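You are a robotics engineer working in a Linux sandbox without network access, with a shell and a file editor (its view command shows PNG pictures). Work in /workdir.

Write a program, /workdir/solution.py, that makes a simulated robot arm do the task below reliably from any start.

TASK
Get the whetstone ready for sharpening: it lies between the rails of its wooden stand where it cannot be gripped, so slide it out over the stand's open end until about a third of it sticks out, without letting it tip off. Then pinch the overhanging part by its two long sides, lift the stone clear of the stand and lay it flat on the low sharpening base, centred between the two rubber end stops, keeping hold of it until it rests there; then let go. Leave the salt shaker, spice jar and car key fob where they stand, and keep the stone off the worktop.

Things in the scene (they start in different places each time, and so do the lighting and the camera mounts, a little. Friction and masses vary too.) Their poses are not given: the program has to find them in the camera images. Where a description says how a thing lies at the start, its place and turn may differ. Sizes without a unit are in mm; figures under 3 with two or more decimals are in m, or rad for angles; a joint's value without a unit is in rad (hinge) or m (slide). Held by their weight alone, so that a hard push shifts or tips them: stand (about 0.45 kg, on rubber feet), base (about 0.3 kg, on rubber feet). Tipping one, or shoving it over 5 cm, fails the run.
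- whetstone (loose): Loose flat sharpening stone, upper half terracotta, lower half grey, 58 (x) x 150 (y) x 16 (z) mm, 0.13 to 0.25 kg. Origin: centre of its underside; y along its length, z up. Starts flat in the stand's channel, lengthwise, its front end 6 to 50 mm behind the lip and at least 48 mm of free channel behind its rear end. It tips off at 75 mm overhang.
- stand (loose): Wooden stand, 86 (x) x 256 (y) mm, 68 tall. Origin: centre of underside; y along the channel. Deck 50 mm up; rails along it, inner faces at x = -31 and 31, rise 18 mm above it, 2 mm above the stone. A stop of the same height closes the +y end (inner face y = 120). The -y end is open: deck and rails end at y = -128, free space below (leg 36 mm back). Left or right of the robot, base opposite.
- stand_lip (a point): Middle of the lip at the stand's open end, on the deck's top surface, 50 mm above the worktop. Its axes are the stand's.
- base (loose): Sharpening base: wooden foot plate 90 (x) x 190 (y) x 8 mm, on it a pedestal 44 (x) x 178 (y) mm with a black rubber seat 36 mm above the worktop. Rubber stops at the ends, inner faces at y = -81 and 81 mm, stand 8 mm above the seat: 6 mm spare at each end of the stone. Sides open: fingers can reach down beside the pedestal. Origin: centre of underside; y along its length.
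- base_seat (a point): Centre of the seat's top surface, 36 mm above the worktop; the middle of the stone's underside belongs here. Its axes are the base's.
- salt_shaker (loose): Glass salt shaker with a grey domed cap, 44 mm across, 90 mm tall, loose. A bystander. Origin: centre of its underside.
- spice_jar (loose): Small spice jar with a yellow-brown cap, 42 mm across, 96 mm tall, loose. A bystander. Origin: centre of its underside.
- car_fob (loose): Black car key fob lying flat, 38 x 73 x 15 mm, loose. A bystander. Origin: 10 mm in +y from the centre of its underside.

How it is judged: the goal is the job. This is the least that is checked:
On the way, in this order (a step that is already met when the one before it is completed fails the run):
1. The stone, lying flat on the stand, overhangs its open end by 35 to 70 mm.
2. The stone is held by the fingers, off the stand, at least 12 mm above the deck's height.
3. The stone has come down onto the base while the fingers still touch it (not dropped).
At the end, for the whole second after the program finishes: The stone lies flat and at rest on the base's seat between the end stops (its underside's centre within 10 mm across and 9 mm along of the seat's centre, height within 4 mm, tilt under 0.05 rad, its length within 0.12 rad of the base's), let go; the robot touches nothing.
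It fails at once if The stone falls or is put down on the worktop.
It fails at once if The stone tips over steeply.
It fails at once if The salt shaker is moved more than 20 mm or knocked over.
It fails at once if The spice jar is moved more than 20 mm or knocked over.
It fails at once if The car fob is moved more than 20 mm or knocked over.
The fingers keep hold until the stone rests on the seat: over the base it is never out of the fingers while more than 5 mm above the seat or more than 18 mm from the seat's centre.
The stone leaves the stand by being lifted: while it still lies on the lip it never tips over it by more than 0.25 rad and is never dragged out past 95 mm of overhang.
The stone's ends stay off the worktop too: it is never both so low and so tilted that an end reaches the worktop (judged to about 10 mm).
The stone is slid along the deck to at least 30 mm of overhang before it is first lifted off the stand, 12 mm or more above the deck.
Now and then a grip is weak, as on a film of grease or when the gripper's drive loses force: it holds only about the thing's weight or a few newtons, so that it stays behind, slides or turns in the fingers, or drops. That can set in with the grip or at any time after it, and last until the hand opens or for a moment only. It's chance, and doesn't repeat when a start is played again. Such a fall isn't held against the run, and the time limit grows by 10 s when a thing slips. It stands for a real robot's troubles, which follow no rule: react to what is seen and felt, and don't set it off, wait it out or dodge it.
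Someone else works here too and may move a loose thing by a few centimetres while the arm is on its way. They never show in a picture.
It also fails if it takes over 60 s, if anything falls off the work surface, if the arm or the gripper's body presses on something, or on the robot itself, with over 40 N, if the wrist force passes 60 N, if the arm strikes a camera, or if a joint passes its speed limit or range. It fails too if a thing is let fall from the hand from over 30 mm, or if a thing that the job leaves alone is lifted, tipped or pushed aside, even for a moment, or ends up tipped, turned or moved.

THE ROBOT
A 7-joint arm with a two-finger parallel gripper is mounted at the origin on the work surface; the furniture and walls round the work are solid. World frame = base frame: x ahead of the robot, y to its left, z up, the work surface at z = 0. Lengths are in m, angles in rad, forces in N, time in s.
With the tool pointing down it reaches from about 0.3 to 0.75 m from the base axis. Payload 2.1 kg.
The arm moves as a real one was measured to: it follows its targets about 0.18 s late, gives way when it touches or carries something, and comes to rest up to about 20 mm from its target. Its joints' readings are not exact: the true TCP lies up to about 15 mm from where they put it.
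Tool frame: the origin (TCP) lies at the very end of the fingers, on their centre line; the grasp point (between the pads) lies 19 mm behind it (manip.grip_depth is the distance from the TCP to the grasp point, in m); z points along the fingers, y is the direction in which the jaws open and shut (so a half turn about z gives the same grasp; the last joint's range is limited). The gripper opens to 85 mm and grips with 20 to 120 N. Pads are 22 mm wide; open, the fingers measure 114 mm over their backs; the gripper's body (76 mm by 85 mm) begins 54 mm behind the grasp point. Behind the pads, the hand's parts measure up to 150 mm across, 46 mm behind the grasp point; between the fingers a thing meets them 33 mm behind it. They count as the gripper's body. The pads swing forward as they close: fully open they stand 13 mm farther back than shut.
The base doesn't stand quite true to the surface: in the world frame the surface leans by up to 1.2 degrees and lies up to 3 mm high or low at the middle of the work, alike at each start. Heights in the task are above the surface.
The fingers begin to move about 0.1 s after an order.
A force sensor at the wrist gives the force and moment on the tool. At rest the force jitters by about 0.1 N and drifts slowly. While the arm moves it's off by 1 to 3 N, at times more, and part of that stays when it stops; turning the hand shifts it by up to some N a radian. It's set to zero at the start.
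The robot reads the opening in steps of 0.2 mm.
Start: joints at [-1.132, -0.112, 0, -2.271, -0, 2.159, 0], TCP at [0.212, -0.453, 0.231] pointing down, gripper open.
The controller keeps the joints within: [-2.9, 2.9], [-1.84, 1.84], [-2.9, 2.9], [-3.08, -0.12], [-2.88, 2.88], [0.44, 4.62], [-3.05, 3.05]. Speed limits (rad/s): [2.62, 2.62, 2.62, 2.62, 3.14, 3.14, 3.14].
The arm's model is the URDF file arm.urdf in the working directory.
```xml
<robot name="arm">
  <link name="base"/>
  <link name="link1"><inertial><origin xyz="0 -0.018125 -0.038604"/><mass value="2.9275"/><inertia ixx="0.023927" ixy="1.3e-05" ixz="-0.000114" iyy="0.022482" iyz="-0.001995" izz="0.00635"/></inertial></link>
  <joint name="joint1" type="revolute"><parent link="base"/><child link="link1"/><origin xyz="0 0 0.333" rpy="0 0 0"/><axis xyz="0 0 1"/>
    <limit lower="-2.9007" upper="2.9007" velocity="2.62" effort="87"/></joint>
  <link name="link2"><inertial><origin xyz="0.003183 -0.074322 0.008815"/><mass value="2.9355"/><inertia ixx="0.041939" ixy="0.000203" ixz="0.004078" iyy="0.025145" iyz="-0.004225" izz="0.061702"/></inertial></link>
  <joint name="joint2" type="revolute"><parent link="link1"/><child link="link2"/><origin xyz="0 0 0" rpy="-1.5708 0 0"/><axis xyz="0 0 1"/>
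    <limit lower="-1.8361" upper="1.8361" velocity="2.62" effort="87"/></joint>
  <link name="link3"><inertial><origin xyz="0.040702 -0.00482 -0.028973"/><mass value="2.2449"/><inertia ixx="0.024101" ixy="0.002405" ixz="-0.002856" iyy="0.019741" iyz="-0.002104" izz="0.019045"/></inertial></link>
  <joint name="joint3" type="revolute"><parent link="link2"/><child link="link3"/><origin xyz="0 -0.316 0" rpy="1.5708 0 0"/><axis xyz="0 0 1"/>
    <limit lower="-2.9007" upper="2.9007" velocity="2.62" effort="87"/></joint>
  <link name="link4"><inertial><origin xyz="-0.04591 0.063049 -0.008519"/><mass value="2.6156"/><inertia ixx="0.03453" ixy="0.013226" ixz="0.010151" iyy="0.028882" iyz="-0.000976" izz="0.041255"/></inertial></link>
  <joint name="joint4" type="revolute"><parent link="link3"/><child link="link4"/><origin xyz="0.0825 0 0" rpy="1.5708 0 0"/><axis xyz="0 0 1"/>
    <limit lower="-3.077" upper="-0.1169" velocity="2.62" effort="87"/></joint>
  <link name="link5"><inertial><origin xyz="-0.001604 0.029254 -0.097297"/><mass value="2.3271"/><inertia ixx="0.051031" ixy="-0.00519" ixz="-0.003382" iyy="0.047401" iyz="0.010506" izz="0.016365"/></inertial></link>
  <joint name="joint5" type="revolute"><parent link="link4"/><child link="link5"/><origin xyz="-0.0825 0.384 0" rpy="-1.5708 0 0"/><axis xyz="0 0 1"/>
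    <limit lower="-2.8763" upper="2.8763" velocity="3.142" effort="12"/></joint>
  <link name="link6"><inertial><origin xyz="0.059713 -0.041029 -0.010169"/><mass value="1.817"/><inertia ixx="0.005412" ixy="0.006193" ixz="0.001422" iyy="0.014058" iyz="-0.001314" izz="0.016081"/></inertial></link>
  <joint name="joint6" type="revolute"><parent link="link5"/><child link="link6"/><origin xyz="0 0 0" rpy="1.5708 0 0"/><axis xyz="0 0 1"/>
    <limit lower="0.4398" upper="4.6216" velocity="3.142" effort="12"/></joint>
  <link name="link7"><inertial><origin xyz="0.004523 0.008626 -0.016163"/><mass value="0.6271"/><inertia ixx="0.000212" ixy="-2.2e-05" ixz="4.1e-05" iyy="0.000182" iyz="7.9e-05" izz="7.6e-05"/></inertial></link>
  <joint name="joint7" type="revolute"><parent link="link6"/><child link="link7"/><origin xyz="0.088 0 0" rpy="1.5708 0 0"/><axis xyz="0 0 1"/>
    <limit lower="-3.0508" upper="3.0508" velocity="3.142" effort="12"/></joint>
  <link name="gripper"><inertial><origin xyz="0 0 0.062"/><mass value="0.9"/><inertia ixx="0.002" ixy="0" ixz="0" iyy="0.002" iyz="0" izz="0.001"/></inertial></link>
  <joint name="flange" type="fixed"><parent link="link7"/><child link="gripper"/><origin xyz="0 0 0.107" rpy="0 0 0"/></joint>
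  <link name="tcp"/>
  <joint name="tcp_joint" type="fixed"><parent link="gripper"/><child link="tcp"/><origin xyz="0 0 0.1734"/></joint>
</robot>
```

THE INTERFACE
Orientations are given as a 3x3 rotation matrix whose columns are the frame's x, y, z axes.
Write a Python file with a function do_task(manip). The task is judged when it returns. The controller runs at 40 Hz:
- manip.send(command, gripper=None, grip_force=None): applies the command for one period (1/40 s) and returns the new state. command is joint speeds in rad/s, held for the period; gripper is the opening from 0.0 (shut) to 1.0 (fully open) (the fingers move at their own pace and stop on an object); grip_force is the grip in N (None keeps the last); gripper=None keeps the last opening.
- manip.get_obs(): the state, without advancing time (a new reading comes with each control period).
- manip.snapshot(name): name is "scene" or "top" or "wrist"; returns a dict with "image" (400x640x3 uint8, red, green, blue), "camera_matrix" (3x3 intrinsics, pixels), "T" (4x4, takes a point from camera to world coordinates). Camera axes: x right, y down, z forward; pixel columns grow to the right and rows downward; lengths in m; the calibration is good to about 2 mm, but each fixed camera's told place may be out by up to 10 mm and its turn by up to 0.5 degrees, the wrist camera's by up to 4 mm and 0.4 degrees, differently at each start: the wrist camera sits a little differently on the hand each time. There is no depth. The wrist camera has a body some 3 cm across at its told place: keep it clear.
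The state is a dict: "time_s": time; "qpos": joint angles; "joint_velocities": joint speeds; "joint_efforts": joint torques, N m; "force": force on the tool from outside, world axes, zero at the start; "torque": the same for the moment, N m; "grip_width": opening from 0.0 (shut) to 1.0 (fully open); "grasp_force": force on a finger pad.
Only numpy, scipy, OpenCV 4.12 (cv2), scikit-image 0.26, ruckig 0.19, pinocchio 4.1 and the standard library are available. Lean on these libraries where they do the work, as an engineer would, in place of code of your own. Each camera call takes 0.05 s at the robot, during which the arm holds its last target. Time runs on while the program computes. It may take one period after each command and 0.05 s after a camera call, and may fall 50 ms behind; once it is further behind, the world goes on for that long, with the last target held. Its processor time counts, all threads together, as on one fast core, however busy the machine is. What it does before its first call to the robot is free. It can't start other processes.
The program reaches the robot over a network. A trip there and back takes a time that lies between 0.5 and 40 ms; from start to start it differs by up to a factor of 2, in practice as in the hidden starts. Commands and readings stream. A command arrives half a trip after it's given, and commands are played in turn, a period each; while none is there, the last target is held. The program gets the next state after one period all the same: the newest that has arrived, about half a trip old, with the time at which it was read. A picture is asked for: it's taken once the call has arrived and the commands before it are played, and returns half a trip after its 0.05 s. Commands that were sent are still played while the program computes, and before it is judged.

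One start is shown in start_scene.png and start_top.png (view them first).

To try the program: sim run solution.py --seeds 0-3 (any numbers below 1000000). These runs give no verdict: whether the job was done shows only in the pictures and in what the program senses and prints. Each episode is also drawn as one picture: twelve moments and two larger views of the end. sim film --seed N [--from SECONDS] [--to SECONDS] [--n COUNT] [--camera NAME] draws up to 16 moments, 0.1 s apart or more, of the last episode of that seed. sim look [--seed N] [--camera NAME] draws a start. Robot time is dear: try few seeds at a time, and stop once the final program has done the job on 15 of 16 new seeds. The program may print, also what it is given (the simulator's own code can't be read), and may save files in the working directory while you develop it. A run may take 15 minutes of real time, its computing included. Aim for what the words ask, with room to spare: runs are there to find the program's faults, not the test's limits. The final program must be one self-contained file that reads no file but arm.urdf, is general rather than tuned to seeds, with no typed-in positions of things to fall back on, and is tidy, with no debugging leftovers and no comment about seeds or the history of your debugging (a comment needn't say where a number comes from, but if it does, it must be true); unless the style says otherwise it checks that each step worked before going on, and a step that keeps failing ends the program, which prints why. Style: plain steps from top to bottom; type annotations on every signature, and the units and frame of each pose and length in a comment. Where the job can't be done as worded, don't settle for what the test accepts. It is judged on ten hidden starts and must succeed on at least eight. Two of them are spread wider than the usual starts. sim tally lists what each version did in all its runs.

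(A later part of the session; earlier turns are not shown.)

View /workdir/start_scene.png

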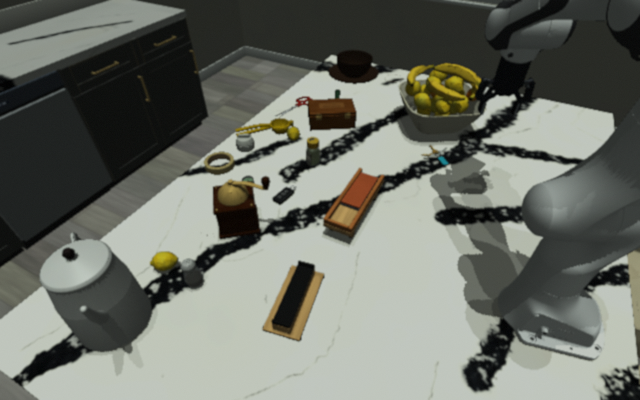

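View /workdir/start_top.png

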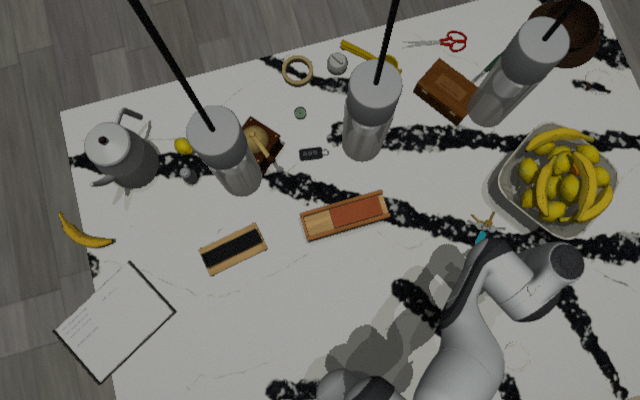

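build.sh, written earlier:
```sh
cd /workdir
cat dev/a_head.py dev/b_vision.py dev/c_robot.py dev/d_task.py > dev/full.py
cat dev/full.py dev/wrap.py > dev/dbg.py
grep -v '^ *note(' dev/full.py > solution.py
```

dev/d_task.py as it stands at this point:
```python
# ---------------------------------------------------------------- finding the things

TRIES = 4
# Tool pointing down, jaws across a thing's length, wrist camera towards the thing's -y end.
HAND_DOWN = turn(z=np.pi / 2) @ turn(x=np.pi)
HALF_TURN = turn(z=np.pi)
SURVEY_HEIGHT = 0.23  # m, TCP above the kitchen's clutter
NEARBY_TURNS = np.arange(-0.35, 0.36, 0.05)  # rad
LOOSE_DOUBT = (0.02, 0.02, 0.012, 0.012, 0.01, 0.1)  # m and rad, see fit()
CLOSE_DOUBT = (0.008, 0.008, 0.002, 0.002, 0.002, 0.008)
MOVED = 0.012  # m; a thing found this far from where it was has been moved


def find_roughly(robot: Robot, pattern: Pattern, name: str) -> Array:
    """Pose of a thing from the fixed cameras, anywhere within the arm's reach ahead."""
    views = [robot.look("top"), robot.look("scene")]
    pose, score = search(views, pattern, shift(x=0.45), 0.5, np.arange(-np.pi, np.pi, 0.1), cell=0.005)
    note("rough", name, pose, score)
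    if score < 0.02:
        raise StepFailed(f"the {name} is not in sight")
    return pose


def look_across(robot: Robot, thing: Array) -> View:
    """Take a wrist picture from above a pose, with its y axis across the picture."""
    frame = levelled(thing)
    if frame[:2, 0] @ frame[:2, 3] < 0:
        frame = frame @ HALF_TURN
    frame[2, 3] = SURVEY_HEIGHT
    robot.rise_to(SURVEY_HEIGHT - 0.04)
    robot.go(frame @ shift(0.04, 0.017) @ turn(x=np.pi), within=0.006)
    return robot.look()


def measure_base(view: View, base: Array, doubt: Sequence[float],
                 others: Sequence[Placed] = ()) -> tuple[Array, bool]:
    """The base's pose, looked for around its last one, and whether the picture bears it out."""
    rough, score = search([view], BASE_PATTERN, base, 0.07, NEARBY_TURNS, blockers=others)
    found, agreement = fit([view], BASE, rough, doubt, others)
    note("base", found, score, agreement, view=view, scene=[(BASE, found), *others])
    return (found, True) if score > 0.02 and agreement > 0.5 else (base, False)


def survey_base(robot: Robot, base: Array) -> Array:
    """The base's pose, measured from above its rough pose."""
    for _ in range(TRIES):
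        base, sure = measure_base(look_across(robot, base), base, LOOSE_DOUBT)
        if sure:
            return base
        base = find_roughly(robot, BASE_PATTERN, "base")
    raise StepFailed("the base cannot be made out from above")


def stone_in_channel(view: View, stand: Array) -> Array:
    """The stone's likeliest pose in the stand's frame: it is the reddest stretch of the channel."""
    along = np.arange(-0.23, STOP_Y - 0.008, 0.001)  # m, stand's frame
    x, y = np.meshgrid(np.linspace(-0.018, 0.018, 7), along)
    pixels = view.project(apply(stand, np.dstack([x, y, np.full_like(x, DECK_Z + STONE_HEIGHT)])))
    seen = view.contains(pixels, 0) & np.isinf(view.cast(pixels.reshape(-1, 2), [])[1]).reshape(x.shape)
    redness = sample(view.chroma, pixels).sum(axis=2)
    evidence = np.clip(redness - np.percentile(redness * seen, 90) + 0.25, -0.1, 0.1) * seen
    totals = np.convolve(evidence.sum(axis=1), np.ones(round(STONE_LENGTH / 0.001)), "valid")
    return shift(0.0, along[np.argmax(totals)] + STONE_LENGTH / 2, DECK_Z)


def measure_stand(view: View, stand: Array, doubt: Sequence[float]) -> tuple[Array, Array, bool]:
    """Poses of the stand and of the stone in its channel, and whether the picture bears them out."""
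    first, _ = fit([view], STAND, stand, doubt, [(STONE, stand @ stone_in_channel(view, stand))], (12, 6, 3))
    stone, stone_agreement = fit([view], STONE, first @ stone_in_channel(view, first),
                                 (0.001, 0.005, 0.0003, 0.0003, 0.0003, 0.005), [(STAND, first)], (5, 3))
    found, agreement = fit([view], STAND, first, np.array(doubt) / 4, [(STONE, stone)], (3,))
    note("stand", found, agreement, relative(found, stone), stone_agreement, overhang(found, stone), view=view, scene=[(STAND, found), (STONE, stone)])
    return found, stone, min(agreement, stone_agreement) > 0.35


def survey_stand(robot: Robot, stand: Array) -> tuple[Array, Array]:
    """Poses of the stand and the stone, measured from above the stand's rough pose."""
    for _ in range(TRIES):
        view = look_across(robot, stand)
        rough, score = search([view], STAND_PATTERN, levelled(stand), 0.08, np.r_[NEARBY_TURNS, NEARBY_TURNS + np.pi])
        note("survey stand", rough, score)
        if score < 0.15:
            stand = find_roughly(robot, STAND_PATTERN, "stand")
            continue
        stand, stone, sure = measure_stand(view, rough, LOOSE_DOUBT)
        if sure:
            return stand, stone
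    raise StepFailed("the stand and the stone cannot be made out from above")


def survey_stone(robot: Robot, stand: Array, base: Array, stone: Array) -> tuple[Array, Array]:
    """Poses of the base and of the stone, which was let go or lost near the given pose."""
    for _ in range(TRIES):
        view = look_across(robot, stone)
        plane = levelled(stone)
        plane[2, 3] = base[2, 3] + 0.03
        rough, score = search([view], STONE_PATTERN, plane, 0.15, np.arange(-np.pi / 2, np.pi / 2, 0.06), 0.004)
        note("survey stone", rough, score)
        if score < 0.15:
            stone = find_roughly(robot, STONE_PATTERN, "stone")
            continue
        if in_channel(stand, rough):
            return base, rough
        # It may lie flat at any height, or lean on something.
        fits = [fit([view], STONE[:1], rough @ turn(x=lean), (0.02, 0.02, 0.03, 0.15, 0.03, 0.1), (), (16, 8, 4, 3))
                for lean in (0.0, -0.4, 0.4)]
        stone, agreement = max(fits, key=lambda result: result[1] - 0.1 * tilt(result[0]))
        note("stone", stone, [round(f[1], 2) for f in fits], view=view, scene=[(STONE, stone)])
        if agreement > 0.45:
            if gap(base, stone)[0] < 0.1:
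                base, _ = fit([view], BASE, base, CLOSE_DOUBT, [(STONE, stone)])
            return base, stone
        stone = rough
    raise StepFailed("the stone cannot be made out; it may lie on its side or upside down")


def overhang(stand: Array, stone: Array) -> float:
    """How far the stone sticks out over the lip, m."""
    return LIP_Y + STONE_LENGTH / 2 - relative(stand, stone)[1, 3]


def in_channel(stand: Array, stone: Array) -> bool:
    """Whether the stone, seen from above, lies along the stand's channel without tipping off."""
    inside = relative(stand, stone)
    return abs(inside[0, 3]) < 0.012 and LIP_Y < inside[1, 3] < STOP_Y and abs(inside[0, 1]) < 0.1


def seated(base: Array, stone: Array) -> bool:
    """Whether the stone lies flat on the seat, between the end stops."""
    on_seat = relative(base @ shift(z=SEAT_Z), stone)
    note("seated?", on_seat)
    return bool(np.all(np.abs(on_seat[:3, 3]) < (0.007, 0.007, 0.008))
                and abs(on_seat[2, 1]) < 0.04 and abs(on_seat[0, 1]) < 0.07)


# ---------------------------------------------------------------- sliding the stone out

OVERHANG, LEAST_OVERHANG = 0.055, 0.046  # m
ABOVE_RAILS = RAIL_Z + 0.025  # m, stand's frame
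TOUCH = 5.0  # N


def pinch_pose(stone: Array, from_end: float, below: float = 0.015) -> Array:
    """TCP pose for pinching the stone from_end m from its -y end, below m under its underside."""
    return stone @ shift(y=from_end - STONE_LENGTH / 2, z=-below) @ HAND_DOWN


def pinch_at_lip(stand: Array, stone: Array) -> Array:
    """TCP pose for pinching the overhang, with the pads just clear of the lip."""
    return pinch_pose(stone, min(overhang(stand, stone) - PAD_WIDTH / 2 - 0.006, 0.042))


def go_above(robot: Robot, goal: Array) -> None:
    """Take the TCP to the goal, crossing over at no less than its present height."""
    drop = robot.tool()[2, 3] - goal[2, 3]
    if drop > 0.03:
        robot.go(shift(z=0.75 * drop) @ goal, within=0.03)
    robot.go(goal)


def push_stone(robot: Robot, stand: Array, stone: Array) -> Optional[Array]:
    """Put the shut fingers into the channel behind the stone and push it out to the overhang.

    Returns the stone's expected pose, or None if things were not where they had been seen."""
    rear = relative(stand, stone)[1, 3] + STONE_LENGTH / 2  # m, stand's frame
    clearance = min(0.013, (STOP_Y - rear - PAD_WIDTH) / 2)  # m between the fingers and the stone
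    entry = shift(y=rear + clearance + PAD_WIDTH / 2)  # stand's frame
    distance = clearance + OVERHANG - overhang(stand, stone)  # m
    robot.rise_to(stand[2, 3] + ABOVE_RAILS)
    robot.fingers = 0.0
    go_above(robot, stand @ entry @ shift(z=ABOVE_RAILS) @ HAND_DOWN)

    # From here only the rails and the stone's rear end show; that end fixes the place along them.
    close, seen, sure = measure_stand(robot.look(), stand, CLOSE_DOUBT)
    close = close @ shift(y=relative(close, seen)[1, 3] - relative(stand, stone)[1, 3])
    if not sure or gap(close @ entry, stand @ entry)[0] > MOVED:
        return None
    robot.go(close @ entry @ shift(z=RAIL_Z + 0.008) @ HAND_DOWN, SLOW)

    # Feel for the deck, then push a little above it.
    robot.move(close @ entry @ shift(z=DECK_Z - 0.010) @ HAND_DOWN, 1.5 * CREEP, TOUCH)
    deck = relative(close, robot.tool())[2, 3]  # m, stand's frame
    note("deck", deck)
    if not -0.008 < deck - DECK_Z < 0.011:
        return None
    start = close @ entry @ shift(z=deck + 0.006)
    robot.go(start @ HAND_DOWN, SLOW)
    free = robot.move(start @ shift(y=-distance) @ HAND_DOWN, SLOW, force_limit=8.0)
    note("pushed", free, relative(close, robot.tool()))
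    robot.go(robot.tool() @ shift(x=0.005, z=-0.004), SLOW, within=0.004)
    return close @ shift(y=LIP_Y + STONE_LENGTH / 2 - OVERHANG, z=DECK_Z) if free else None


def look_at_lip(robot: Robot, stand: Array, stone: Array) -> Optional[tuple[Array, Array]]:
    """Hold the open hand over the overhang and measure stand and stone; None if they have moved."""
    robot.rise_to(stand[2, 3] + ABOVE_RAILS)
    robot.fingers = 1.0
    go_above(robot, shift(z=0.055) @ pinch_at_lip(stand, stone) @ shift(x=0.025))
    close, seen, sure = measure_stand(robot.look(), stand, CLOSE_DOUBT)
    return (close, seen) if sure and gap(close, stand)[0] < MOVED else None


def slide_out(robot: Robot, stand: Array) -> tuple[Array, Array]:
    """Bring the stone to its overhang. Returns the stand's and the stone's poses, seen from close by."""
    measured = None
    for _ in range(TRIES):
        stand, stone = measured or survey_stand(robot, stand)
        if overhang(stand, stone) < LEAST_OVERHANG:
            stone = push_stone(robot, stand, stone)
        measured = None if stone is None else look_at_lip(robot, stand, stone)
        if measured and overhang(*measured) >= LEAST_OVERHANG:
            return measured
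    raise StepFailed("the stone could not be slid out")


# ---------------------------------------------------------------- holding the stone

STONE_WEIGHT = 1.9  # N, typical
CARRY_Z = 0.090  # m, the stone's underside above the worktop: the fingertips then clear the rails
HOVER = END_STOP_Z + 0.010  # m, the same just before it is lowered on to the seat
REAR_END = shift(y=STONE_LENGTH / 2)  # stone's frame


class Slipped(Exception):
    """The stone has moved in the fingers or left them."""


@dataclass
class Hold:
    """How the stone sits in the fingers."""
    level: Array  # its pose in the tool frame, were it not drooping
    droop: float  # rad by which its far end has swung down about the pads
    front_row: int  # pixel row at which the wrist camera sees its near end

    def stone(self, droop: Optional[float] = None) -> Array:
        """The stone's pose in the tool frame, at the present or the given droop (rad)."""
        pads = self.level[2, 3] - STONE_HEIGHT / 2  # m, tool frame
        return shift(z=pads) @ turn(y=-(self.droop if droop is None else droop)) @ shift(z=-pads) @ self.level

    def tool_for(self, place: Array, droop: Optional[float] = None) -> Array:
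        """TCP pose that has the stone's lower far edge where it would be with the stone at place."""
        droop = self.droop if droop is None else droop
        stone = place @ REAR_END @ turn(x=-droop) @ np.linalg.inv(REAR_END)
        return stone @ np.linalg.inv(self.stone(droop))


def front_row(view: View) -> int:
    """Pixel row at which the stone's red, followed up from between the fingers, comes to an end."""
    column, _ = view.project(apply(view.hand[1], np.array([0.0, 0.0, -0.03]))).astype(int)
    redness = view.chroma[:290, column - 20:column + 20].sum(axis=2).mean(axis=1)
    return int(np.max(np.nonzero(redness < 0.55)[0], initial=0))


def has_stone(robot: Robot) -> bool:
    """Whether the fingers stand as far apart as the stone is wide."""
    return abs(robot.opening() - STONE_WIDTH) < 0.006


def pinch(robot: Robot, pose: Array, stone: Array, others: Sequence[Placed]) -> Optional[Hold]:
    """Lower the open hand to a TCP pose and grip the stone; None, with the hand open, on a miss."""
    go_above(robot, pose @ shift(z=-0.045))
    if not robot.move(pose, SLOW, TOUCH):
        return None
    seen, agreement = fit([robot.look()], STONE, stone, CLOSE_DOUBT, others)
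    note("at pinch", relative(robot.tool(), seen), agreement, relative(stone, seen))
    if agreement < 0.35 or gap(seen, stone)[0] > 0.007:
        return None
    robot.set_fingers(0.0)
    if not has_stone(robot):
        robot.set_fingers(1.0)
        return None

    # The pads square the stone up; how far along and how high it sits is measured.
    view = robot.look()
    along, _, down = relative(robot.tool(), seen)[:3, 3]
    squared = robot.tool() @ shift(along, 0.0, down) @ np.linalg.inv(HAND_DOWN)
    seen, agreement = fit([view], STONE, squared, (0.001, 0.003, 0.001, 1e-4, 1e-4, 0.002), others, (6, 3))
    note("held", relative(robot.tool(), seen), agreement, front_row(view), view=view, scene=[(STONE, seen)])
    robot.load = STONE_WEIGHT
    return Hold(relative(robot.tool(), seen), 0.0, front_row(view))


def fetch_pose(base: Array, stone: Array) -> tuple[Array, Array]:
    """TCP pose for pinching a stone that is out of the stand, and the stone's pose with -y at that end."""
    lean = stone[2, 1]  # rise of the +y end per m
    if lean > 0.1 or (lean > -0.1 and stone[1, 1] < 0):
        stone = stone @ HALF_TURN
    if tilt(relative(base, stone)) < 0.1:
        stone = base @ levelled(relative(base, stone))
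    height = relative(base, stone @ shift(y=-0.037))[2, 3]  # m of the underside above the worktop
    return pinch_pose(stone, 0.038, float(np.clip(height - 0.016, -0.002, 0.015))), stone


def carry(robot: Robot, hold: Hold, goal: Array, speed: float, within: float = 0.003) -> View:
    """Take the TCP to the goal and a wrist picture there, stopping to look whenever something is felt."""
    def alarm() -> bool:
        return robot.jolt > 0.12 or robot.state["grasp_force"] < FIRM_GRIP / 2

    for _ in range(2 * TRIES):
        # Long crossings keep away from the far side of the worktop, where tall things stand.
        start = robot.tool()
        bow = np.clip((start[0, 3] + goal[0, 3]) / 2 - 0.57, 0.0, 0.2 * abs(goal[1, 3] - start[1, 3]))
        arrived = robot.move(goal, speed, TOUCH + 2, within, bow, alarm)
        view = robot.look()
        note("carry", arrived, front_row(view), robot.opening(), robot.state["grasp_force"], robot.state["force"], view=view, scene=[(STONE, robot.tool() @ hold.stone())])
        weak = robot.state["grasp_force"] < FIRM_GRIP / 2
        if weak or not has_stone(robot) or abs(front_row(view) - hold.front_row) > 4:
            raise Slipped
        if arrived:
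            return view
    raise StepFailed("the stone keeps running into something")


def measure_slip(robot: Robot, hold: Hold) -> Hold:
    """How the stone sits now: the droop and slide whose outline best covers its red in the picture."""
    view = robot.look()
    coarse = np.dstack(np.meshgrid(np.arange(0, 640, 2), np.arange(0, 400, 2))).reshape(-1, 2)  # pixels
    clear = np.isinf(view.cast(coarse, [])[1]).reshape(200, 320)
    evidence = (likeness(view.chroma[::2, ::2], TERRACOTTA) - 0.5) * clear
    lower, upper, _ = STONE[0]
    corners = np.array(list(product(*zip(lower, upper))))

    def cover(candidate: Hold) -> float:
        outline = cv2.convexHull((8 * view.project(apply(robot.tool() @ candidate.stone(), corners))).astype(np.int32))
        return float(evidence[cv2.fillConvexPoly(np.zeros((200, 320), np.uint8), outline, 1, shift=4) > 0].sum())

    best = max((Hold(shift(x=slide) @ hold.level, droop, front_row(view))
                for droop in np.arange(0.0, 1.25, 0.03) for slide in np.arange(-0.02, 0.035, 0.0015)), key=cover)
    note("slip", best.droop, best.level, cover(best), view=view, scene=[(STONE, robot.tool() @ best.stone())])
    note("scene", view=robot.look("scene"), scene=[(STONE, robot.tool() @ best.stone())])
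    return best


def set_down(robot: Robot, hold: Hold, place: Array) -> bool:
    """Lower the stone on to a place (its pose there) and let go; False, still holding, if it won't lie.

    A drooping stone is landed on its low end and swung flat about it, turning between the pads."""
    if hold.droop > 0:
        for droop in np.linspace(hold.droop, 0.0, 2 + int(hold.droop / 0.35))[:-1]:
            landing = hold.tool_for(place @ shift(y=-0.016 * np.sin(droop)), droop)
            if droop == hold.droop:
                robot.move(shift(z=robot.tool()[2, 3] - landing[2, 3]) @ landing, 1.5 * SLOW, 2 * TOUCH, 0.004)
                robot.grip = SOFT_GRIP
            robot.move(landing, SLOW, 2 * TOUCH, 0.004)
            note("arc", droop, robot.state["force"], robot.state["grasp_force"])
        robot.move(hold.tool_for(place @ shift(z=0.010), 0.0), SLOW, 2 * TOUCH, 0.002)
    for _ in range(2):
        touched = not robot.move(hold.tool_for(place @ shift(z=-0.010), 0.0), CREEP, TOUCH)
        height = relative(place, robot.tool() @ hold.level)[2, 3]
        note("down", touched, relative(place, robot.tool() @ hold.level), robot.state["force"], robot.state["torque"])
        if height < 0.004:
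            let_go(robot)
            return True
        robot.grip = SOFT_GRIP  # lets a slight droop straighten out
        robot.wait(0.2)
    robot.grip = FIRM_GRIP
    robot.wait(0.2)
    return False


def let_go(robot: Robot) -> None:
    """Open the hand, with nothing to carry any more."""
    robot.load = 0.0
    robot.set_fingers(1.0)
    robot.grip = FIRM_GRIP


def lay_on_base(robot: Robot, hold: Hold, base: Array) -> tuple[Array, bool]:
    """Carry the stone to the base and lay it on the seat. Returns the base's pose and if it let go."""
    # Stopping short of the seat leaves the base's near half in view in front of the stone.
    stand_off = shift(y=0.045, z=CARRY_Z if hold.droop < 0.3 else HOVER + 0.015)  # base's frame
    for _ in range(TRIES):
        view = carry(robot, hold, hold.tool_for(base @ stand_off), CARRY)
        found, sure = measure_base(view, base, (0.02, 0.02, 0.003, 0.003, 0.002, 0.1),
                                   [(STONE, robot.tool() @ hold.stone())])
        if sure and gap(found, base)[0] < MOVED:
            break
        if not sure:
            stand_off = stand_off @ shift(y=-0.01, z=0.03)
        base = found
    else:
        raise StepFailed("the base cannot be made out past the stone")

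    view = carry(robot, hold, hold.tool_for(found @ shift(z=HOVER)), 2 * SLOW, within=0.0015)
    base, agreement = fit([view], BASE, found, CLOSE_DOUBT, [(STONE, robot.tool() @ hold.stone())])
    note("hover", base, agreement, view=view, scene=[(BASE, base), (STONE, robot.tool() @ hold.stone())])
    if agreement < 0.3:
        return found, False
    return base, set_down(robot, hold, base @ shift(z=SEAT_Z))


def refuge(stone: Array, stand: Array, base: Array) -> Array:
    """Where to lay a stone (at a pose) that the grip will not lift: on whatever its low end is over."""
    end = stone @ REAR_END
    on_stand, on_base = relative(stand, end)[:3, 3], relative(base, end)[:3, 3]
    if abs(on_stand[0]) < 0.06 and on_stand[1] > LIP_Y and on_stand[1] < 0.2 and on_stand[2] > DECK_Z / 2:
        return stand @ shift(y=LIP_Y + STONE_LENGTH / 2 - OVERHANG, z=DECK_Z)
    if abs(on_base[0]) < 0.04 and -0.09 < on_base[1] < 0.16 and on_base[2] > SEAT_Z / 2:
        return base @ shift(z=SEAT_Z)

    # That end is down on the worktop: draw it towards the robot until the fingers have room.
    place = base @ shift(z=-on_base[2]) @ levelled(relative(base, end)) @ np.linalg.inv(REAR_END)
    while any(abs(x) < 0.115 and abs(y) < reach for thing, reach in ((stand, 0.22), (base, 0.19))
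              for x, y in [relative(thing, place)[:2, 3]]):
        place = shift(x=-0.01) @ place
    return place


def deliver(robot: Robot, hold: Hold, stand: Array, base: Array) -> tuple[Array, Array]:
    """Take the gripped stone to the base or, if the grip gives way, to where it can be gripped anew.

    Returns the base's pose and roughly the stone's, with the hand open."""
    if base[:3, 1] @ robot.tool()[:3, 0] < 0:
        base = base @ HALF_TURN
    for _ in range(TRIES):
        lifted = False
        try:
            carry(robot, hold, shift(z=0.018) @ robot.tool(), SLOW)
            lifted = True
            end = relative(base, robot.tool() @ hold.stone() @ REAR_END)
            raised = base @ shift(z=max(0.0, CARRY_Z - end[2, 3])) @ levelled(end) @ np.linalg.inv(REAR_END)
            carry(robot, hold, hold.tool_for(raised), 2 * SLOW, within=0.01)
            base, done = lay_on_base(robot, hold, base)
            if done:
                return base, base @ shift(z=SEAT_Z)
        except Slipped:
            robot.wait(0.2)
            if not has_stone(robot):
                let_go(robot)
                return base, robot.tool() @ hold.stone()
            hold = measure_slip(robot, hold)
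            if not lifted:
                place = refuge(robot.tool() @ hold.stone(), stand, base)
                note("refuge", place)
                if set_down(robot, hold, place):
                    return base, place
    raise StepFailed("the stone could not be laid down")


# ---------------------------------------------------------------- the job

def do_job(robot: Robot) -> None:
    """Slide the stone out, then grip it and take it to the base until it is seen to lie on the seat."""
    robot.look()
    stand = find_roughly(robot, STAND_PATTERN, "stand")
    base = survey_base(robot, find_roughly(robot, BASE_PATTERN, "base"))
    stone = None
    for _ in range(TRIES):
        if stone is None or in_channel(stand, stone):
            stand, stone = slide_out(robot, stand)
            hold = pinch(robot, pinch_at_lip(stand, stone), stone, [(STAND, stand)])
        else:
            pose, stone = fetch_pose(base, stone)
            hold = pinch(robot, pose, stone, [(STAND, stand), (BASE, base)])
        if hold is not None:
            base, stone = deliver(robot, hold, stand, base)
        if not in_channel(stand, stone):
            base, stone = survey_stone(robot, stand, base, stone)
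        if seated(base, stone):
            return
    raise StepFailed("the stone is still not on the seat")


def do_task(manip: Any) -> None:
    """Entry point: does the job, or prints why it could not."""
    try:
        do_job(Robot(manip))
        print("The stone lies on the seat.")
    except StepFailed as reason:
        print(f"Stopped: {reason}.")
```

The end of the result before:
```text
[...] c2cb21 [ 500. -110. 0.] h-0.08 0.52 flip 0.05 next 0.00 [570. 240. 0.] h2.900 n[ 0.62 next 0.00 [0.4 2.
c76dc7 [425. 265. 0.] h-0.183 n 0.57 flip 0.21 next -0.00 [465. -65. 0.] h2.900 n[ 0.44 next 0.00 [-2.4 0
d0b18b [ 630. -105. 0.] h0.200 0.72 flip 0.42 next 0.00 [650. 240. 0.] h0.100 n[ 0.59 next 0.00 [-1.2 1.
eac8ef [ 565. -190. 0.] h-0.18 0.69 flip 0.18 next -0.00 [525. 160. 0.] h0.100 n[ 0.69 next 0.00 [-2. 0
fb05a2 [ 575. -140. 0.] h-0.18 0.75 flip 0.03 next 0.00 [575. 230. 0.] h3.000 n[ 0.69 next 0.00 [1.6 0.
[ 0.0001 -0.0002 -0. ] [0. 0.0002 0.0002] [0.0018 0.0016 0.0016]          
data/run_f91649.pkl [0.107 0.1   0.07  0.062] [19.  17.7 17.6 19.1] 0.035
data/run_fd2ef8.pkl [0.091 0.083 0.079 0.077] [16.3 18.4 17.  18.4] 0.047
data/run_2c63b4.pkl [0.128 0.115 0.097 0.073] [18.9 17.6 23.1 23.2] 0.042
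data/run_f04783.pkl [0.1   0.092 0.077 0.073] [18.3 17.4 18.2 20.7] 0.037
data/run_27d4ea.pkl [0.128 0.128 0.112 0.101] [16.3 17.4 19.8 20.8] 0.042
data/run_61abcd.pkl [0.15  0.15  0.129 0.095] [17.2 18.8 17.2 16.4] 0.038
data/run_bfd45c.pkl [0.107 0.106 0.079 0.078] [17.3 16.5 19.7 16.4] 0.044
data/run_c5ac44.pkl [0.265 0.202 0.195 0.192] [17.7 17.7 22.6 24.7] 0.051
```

```bash
cd /workdir; sed -i 's/robot.jolt > 0.12/robot.jolt > 0.2/' dev/d_task.py; sh dev/build.sh; sim run dev/dbg.py --seeds 1,5,8 | grep -v drawn
```

```text
seed 1: ran (53.9 s, 3.38 s of it while the program computed)
  peaks (forces smoothed over 0.04 s; joint_speed as a share of its limit): {'wrist_N': 7.17, 'joint_speed': 0.53}
  printed:
      0.0 rough stand [ 615. -160.    0.] h0.258 n[0. 0.] 0.3740
      0.0 rough base [635. 200.   0.] h-0.042 n[0. 0.] 0.3333
      4.2 base [644.9 187.3  11.6] h-0.042 n[-0.013 -0.   ] 0.9919 0.9261
      6.0 survey stand [ 624.8 -185.3    0. ] h0.258 n[0. 0.] 0.8101
      6.0 stand [ 625.1 -182.7    7. ] h0.230 n[-0.007  0.004] 0.6372 [ -0.5 -13.8  50.1] h-0.001 n[ 0. -0.] 0.8026 -0.0392
      9.2 stand [ 625.7 -182.6    6.7] h0.233 n[-0.007  0.004] 0.7528 [-0.9 -8.2 50. ] h0.000 n[0. 0.] 0.9286 -0.0448
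     11.1 deck 0.0520
     13.7 pushed True [ -0.9 -22.6  57.9] h-1.568 n[-0.004 -0.002]
     15.9 stand [ 620.1 -178.7    4.4] h0.228 n[-0.007  0.004] 0.7794 [   1.2 -108.2   50.1] h0.004 n[-0.  0.] 1.0000 0.0552
     17.7 at pinch [ 39.8   0.5 -15.7] h-1.571 n[-0.002  0.002] 0.7879 [0.4 2.3 0.8] h0.001 n[-0.  0.]
     18.2 held [ 39.9  -0.2 -14.9] h-1.571 n[-0.  0.] 0.6364 195
     18.9 carry True 195 0.0562 106.1553 [-0.293  0.937 -2.181]
     19.7 carry True 195 0.0562 106.1423 [-0.713  0.934 -2.127]
     22.6 carry True 194 0.0562 106.1237 [-0.162  1.049 -1.275]
     22.6 base [642.3 192.4  10.7] h-0.040 n[-0.014 -0.001] 0.3174 0.7680
     23.8 carry True 194 0.0562 106.1471 [-0.283  1.21  -2.019]
     23.8 hover [641.6 192.5   9.9] h-0.035 n[-0.013 -0.001] 0.7143
     25.2 down True [ 0.6 -0.2  1.8] h0.000 n[-0.001 -0.   ] [-1.003  0.669  0.297] [0.006 0.273 0.098]
     28.6 survey stone [644.8 184.4  39.9] h-0.046 n[0. 0.] 0.8418
     28.6 stone [633.1 190.6  96.2] h-0.016 n[0.025 0.569] [0.43, 0.52, 0.45]
     28.6 seated? [-11.8   2.8  49.8] h0.032 n[0.014 0.571]
     32.6 at pinch [ 36.5   1.4 -15.1] h-1.569 n[ 0.001 -0.   ] 0.0556 [ 1.1 -0.   0. ] h-0.001 n[ 0. -0.]
     35.4 survey stone [645.  182.5  40.5] h-0.026 n[0. 0.] 0.8463
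     35.4 stone [631.2 184.2 125.2] h-0.057 n[-0.025 -0.656] [0.42, 0.45, 0.48]
     35.4 seated? [-13.1  -3.7  78.9] h-0.031 n[ 0.011 -0.655]
     39.6 at pinch [ 35.7  -4.9 -15. ] h-1.569 n[ 0.002 -0.001] 0.0746 [-4.6  0.  -0. ] h-0.001 n[-0. -0.]
     42.2 survey stone [647.1 183.2  40.5] h3.073 n[0. 0.] 0.7983
     42.2 stone [639.5 187.6  93.7] h2.951 n[0.057 0.529] [0.39, 0.34, 0.39]
     43.1 survey stone [647.1 183.2  40.5] h3.123 n[0. 0.] 0.8584
     43.1 stone [652.5 184.9  48.5] h3.099 n[-0.002  0.002] [0.37, 0.36, 0.38]
     43.9 survey stone [647.1 183.2  40.5] h3.112 n[0. 0.] 0.8456
     43.9 stone [652.5 185.2  48.7] h3.101 n[-0.001  0.001] [0.37, 0.44, 0.35]
     44.6 survey stone [647.1 183.2  40.5] h3.101 n[0. 0.] 0.8765
     44.6 stone [635.1 189.3  97.6] h3.132 n[0.028 0.558] [0.45, 0.46, 0.48]
     44.6 seated? [-9.6  1.8 51. ] h-3.104 n[0.017 0.559]
     48.6 at pinch [ 36.7   0.1 -14.9] h-1.570 n[0.001 0.   ] 0.0417 [-0.2  0.  -0. ] h-0.001 n[-0. -0.]
     51.3 survey stone [647.1 185.2  40.7] h-0.081 n[0. 0.] 0.8208
     51.3 stone [640.3 188.7  95.7] h-0.188 n[0.044 0.55 ] [0.4, 0.43, 0.4]
     52.2 survey stone [647.1 185.2  40.7] h-0.032 n[0. 0.] 0.8533
     52.2 stone [634.3 189.   97.8] h-0.008 n[0.025 0.56 ] [0.38, 0.48, 0.42]
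     52.2 seated? [-9.9  1.9 51. ] h0.041 n[0.014 0.562]
    Stopped: the stone is still not on the seat.
    end 52.2 7cd9c2 cam [-1.2 -2.4 -0.4]
seed 5: ran (43.75 s, 2.08 s of it while the program computed)
  peaks (forces smoothed over 0.04 s; joint_speed as a share of its limit): {'wrist_N': 18.53, 'joint_speed': 0.53}
  printed:
      0.0 rough stand [ 480. -195.    0.] h-0.142 n[0. 0.] 0.8341
      0.0 rough base [550. 165.   0.] h-0.242 n[0. 0.] 0.6136
      3.9 base [556.7 165.    6.5] h-0.224 n[-0.01  -0.001] 0.9239 0.9493
      5.8 survey stand [ 490.6 -205.6    0. ] h-0.092 n[0. 0.] 0.9381
      5.8 stand [ 491.6 -202.6    2.7] h-0.104 n[-0.002  0.   ] 0.8855 [  0.3 -18.8  49.9] h-0.001 n[0. 0.] 0.9829 -0.0342
      9.0 stand [ 490.9 -202.5    2.3] h-0.101 n[-0.002  0.   ] 0.8025 [ -0.  -12.4  50. ] h0.000 n[0. 0.] 0.9200 -0.0406
     10.9 deck 0.0530
     13.1 pushed True [ -0.4 -21.5  58.9] h-1.571 n[-0.001  0.001]
     15.3 stand [ 487.8 -198.8    0.5] h-0.106 n[-0.002 -0.   ] 0.5432 [   1.  -104.8   50.2] h0.000 n[0. 0.] 0.9620 0.0518
     17.1 at pinch [ 43.    0.2 -16. ] h-1.573 n[-0.     0.001] 0.9697 [0.5 2.7 1.3] h0.001 n[0. 0.]
     17.6 held [ 43.   -0.2 -15.6] h-1.571 n[ 0. -0.] 0.9630 189
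     18.0 carry False 189 0.0562 106.1320 [-0.757 -0.994 -0.406]
     18.6 carry True 189 0.0562 106.1677 [-0.406 -0.522 -1.711]
     19.4 carry True 189 0.0562 106.1215 [ 0.343 -0.798 -1.436]
     21.2 carry False 189 0.0562 106.0964 [ 0.905  0.872 -0.716]
     22.8 carry True 189 0.0562 106.0758 [ 0.017 -0.577 -1.787]
     22.8 base [553.7 169.3   7.3] h-0.224 n[-0.011 -0.001] 0.3198 0.6584
     24.1 carry True 189 0.0562 106.0825 [ 0.009 -0.929 -1.48 ]
     24.1 hover [552.8 169.7   7. ] h-0.219 n[-0.011 -0.   ] 0.8649
     25.4 down True [0.4 0.7 2.6] h0.001 n[-0.001 -0.002] [-1.347 -1.53   1.088] [-0.006  0.46   0.191]
     28.8 survey stone [559.4 164.1  37. ] h-0.230 n[0. 0.] 0.8518
     28.8 stone [556.2 163.5  47.3] h-0.233 n[0.01  0.056] [0.88, 0.96, 0.81]
     28.8 seated? [ 0.3 -1.6  3.8] h-0.008 n[0.007 0.06 ]
     32.9 at pinch [ 41.5  -4.3 -13.1] h-1.581 n[ 0.001 -0.   ] 0.8472 [-4.3  5.2 -1.7] h0.009 n[-0. -0.]
     33.5 held [ 42.3   0.8 -11.8] h-1.572 n[ 0. -0.] 0.7121 185
     33.8 carry False 185 0.0560 106.5431 [ 0.168 -0.995 -1.348]
     34.5 carry True 185 0.0560 106.5427 [ 0.257 -0.808 -2.202]
     35.3 carry True 185 0.0560 106.5414 [-0.112 -0.708 -1.686]
     36.1 carry True 185 0.0560 106.5221 [ 0.282 -0.526 -1.308]
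     36.1 base [553.7 169.1   7.6] h-0.222 n[-0.011 -0.001] 0.3490 0.6000
     37.4 carry True 185 0.0560 106.5222 [ 0.111 -0.885 -1.57 ]
     37.4 hover [553.1 169.6   6.6] h-0.219 n[-0.011 -0.001] 0.8482
     38.7 down True [0.3 0.2 2.4] h-0.003 n[0. 0.] [-1.037 -0.82   1.057] [-0.033  0.42   0.093]
     42.1 survey stone [555.8 164.8  36.6] h-0.170 n[0. 0.] 0.9016
     42.1 stone [553.9 163.3  47. ] h-0.195 n[-0.01  -0.031] [0.98, 0.95, 0.98]
     42.1 seated? [-2.  -2.3  3.5] h0.029 n[ 0.008 -0.03 ]
    The stone lies on the seat.
    end 42.1 1e8c31 cam [ 3.2  1.2 -2.4]
seed 8: ran (62.56 s, 3.65 s of it while the program computed)
  peaks (forces smoothed over 0.04 s; joint_speed as a share of its limit): {'wrist_N': 9.83, 'joint_speed': 0.63}; upsets: ['base was moved 16 mm at 43.6 s']
  printed:
      0.0 rough stand [445.  95.   0.] h0.158 n[0. 0.] 0.7922
      0.0 rough base [ 485. -270.    0.] h3.058 n[0. 0.] 0.6677
      2.9 base [ 489.5 -275.     1.6] h3.080 n[-0.006  0.001] 0.9617 0.9416
      4.8 survey stand [450.5  98.9   0. ] h0.158 n[0. 0.] 0.9464
      4.8 stand [449.4  99.1   5. ] h0.146 n[-0.006 -0.002] 0.8956 [ -0.9 -36.9  50. ] h0.000 n[0. 0.] 0.8962 -0.0161
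      8.0 stand [447.1  98.7   5.1] h0.149 n[-0.006 -0.002] 0.9438 [  0.1 -31.8  49.9] h-0.002 n[0. 0.] 0.9762 -0.0212
      9.9 deck 0.0526
     12.2 pushed True [ -0.6 -22.7  57.3] h-1.569 n[-0.003 -0.001]
     14.4 stand [445.  101.4   3.3] h0.145 n[-0.006 -0.002] 0.8537 [  -1.1 -107.1   50.1] h-0.000 n[-0.  0.] 0.9886 0.0541
     16.2 at pinch [ 40.2  -0.8 -15.9] h-1.577 n[-0.001  0.002] 0.9559 [-0.5  1.6  0.6] h0.004 n[-0.  0.]
     16.7 held [ 40.3  -0.1 -15.2] h-1.571 n[-0. -0.] 0.8909 195
     17.1 carry False 194 0.0574 25.6006 [ 0.97   1.138 -1.02 ]
     17.4 slip 0.0300 [ 39.8  -0.1 -15.2] h-1.571 n[-0. -0.] 1764.8320
     17.4 scene
     17.4 refuge [460.3  -5.6  53.2] h0.145 n[-0.006 -0.002]
     18.7 arc 0.0300 [ 1.275  1.091 -1.792] 25.4749
     20.0 down True [0.9 0.4 1.4] h0.001 n[-0.003 -0.   ] [-0.891  1.122  1.638] [0.104 0.421 0.194]
     20.5 seated? [-45.5 267.1  16. ] h0.207 n[ 0.    -0.003]
     23.4 survey stand [448.8  95.9   3.3] h0.145 n[0. 0.] 0.8109
     23.4 stand [449.6  99.3   4.7] h0.147 n[-0.007 -0.006] 0.9043 [   0.5 -109.1   50. ] h-0.001 n[0. 0.] 0.7872 0.0561
     26.6 stand [444.9 101.1   3.3] h0.146 n[-0.007 -0.006] 0.6190 [   0.7 -108.4   50.1] h0.000 n[-0.  0.] 0.9740 0.0554
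     28.4 at pinch [ 38.7  -0.5 -16.3] h-1.574 n[-0.001  0.002] 1.0000 [-0.   1.5  1.1] h0.002 n[-0.  0.]
     29.0 held [ 38.8  -0.3 -15.7] h-1.571 n[ 0. -0.] 0.8545 192
     29.4 carry False 191 0.0577 5.0499 [ 0.187  0.856 -0.406]
     29.6 slip 0.0000 [ 39.8  -0.3 -15.7] h-1.571 n[ 0. -0.] 1814.5549
     29.6 scene
     29.6 refuge [460.2  -6.1  52.8] h0.146 n[-0.007 -0.006]
     31.4 down False [ 1.4 -0.3 -8.3] h0.002 n[-0.005  0.002] [0.726 0.831 0.16 ] [-0.078  0.101  0.045]
     31.8 seated? [-45.5 266.6  15.6] h0.207 n[ 0.    -0.007]
     34.7 survey stand [451.7  96.    3.3] h0.146 n[0. 0.] 0.7818
     34.7 stand [449.8  99.1   5.1] h0.146 n[-0.008 -0.005] 0.9037 [   1.4 -109.2   49.8] h-0.001 n[0. 0.] 0.8170 0.0562
     37.9 stand [445.1 101.    3.3] h0.145 n[-0.008 -0.005] 0.7647 [   1.4 -108.6   50.1] h0.001 n[0. 0.] 1.0000 0.0556
     39.7 at pinch [ 38.7  -0.3 -16.1] h-1.574 n[-0.001  0.002] 0.8824 [-0.1  1.6  0.9] h0.002 n[-0.  0.]
     40.2 held [ 38.7  -0.2 -15.6] h-1.571 n[ 0. -0.] 0.9636 191
     40.7 carry False 191 0.0564 106.2013 [ 1.508  1.077 -1.971]
     41.3 carry False 191 0.0564 106.2851 [ 0.855  0.882 -2.281]
     41.9 carry False 191 0.0564 106.2873 [ 0.968  1.187 -1.994]
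     42.4 carry True 191 0.0564 106.2869 [ 1.483  0.934 -1.449]
     43.0 carry True 191 0.0564 106.2837 [ 1.464  1.208 -1.665]
     44.7 carry True 191 0.0564 106.3373 [ 1.252  1.079 -1.504]
     44.7 base [ 496.7 -257.8    2.1] h-0.056 n[-0.007  0.001] 0.3767 0.8729
     45.4 carry True 191 0.0564 106.3327 [ 0.934  0.84  -1.949]
     45.4 base [ 497.1 -257.6    2.4] h-0.058 n[-0.008  0.001] 0.3854 0.8539
     46.8 carry True 191 0.0564 106.3323 [ 1.227  0.908 -1.64 ]
     46.8 hover [ 496.6 -257.1    2.1] h-0.057 n[-0.008  0.002] 0.8661
     48.1 down True [0.4 0.5 0.2] h0.000 n[ 0.001 -0.   ] [0.794 1.232 0.516] [0.031 0.219 0.011]
     51.6 survey stone [ 500.1 -261.3   32.1] h-0.068 n[0. 0.] 0.9479
     51.6 stone [ 498.4 -263.1   60.2] h-0.060 n[-0.026 -0.341] [0.66, 0.62, 0.67]
     51.6 seated? [-0.  -1.6 21.8] h-0.003 n[ 0.001 -0.343]
     56.1 at pinch [ 33.9   0.1 -14.4] h-1.569 n[-0.    -0.004] 0.5122 [-1.2 -2.7 -0. ] h0.000 n[-0. -0.]
     60.8 survey stone [ 498.4 -263.1   32.4] h3.071 n[0. 0.] 0.9388
     60.8 stone [ 498.6 -263.4   58.9] h3.080 n[-0.025 -0.34 ] [0.65, 0.63, 0.6]
     60.8 seated? [ 0.3 -1.7 20.3] h3.139 n[ 0.003 -0.342]
    Stopped: the stone is still not on the seat.
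    end 60.8 f91649 cam [-0.4 -1.2  0.4]
3 run
```

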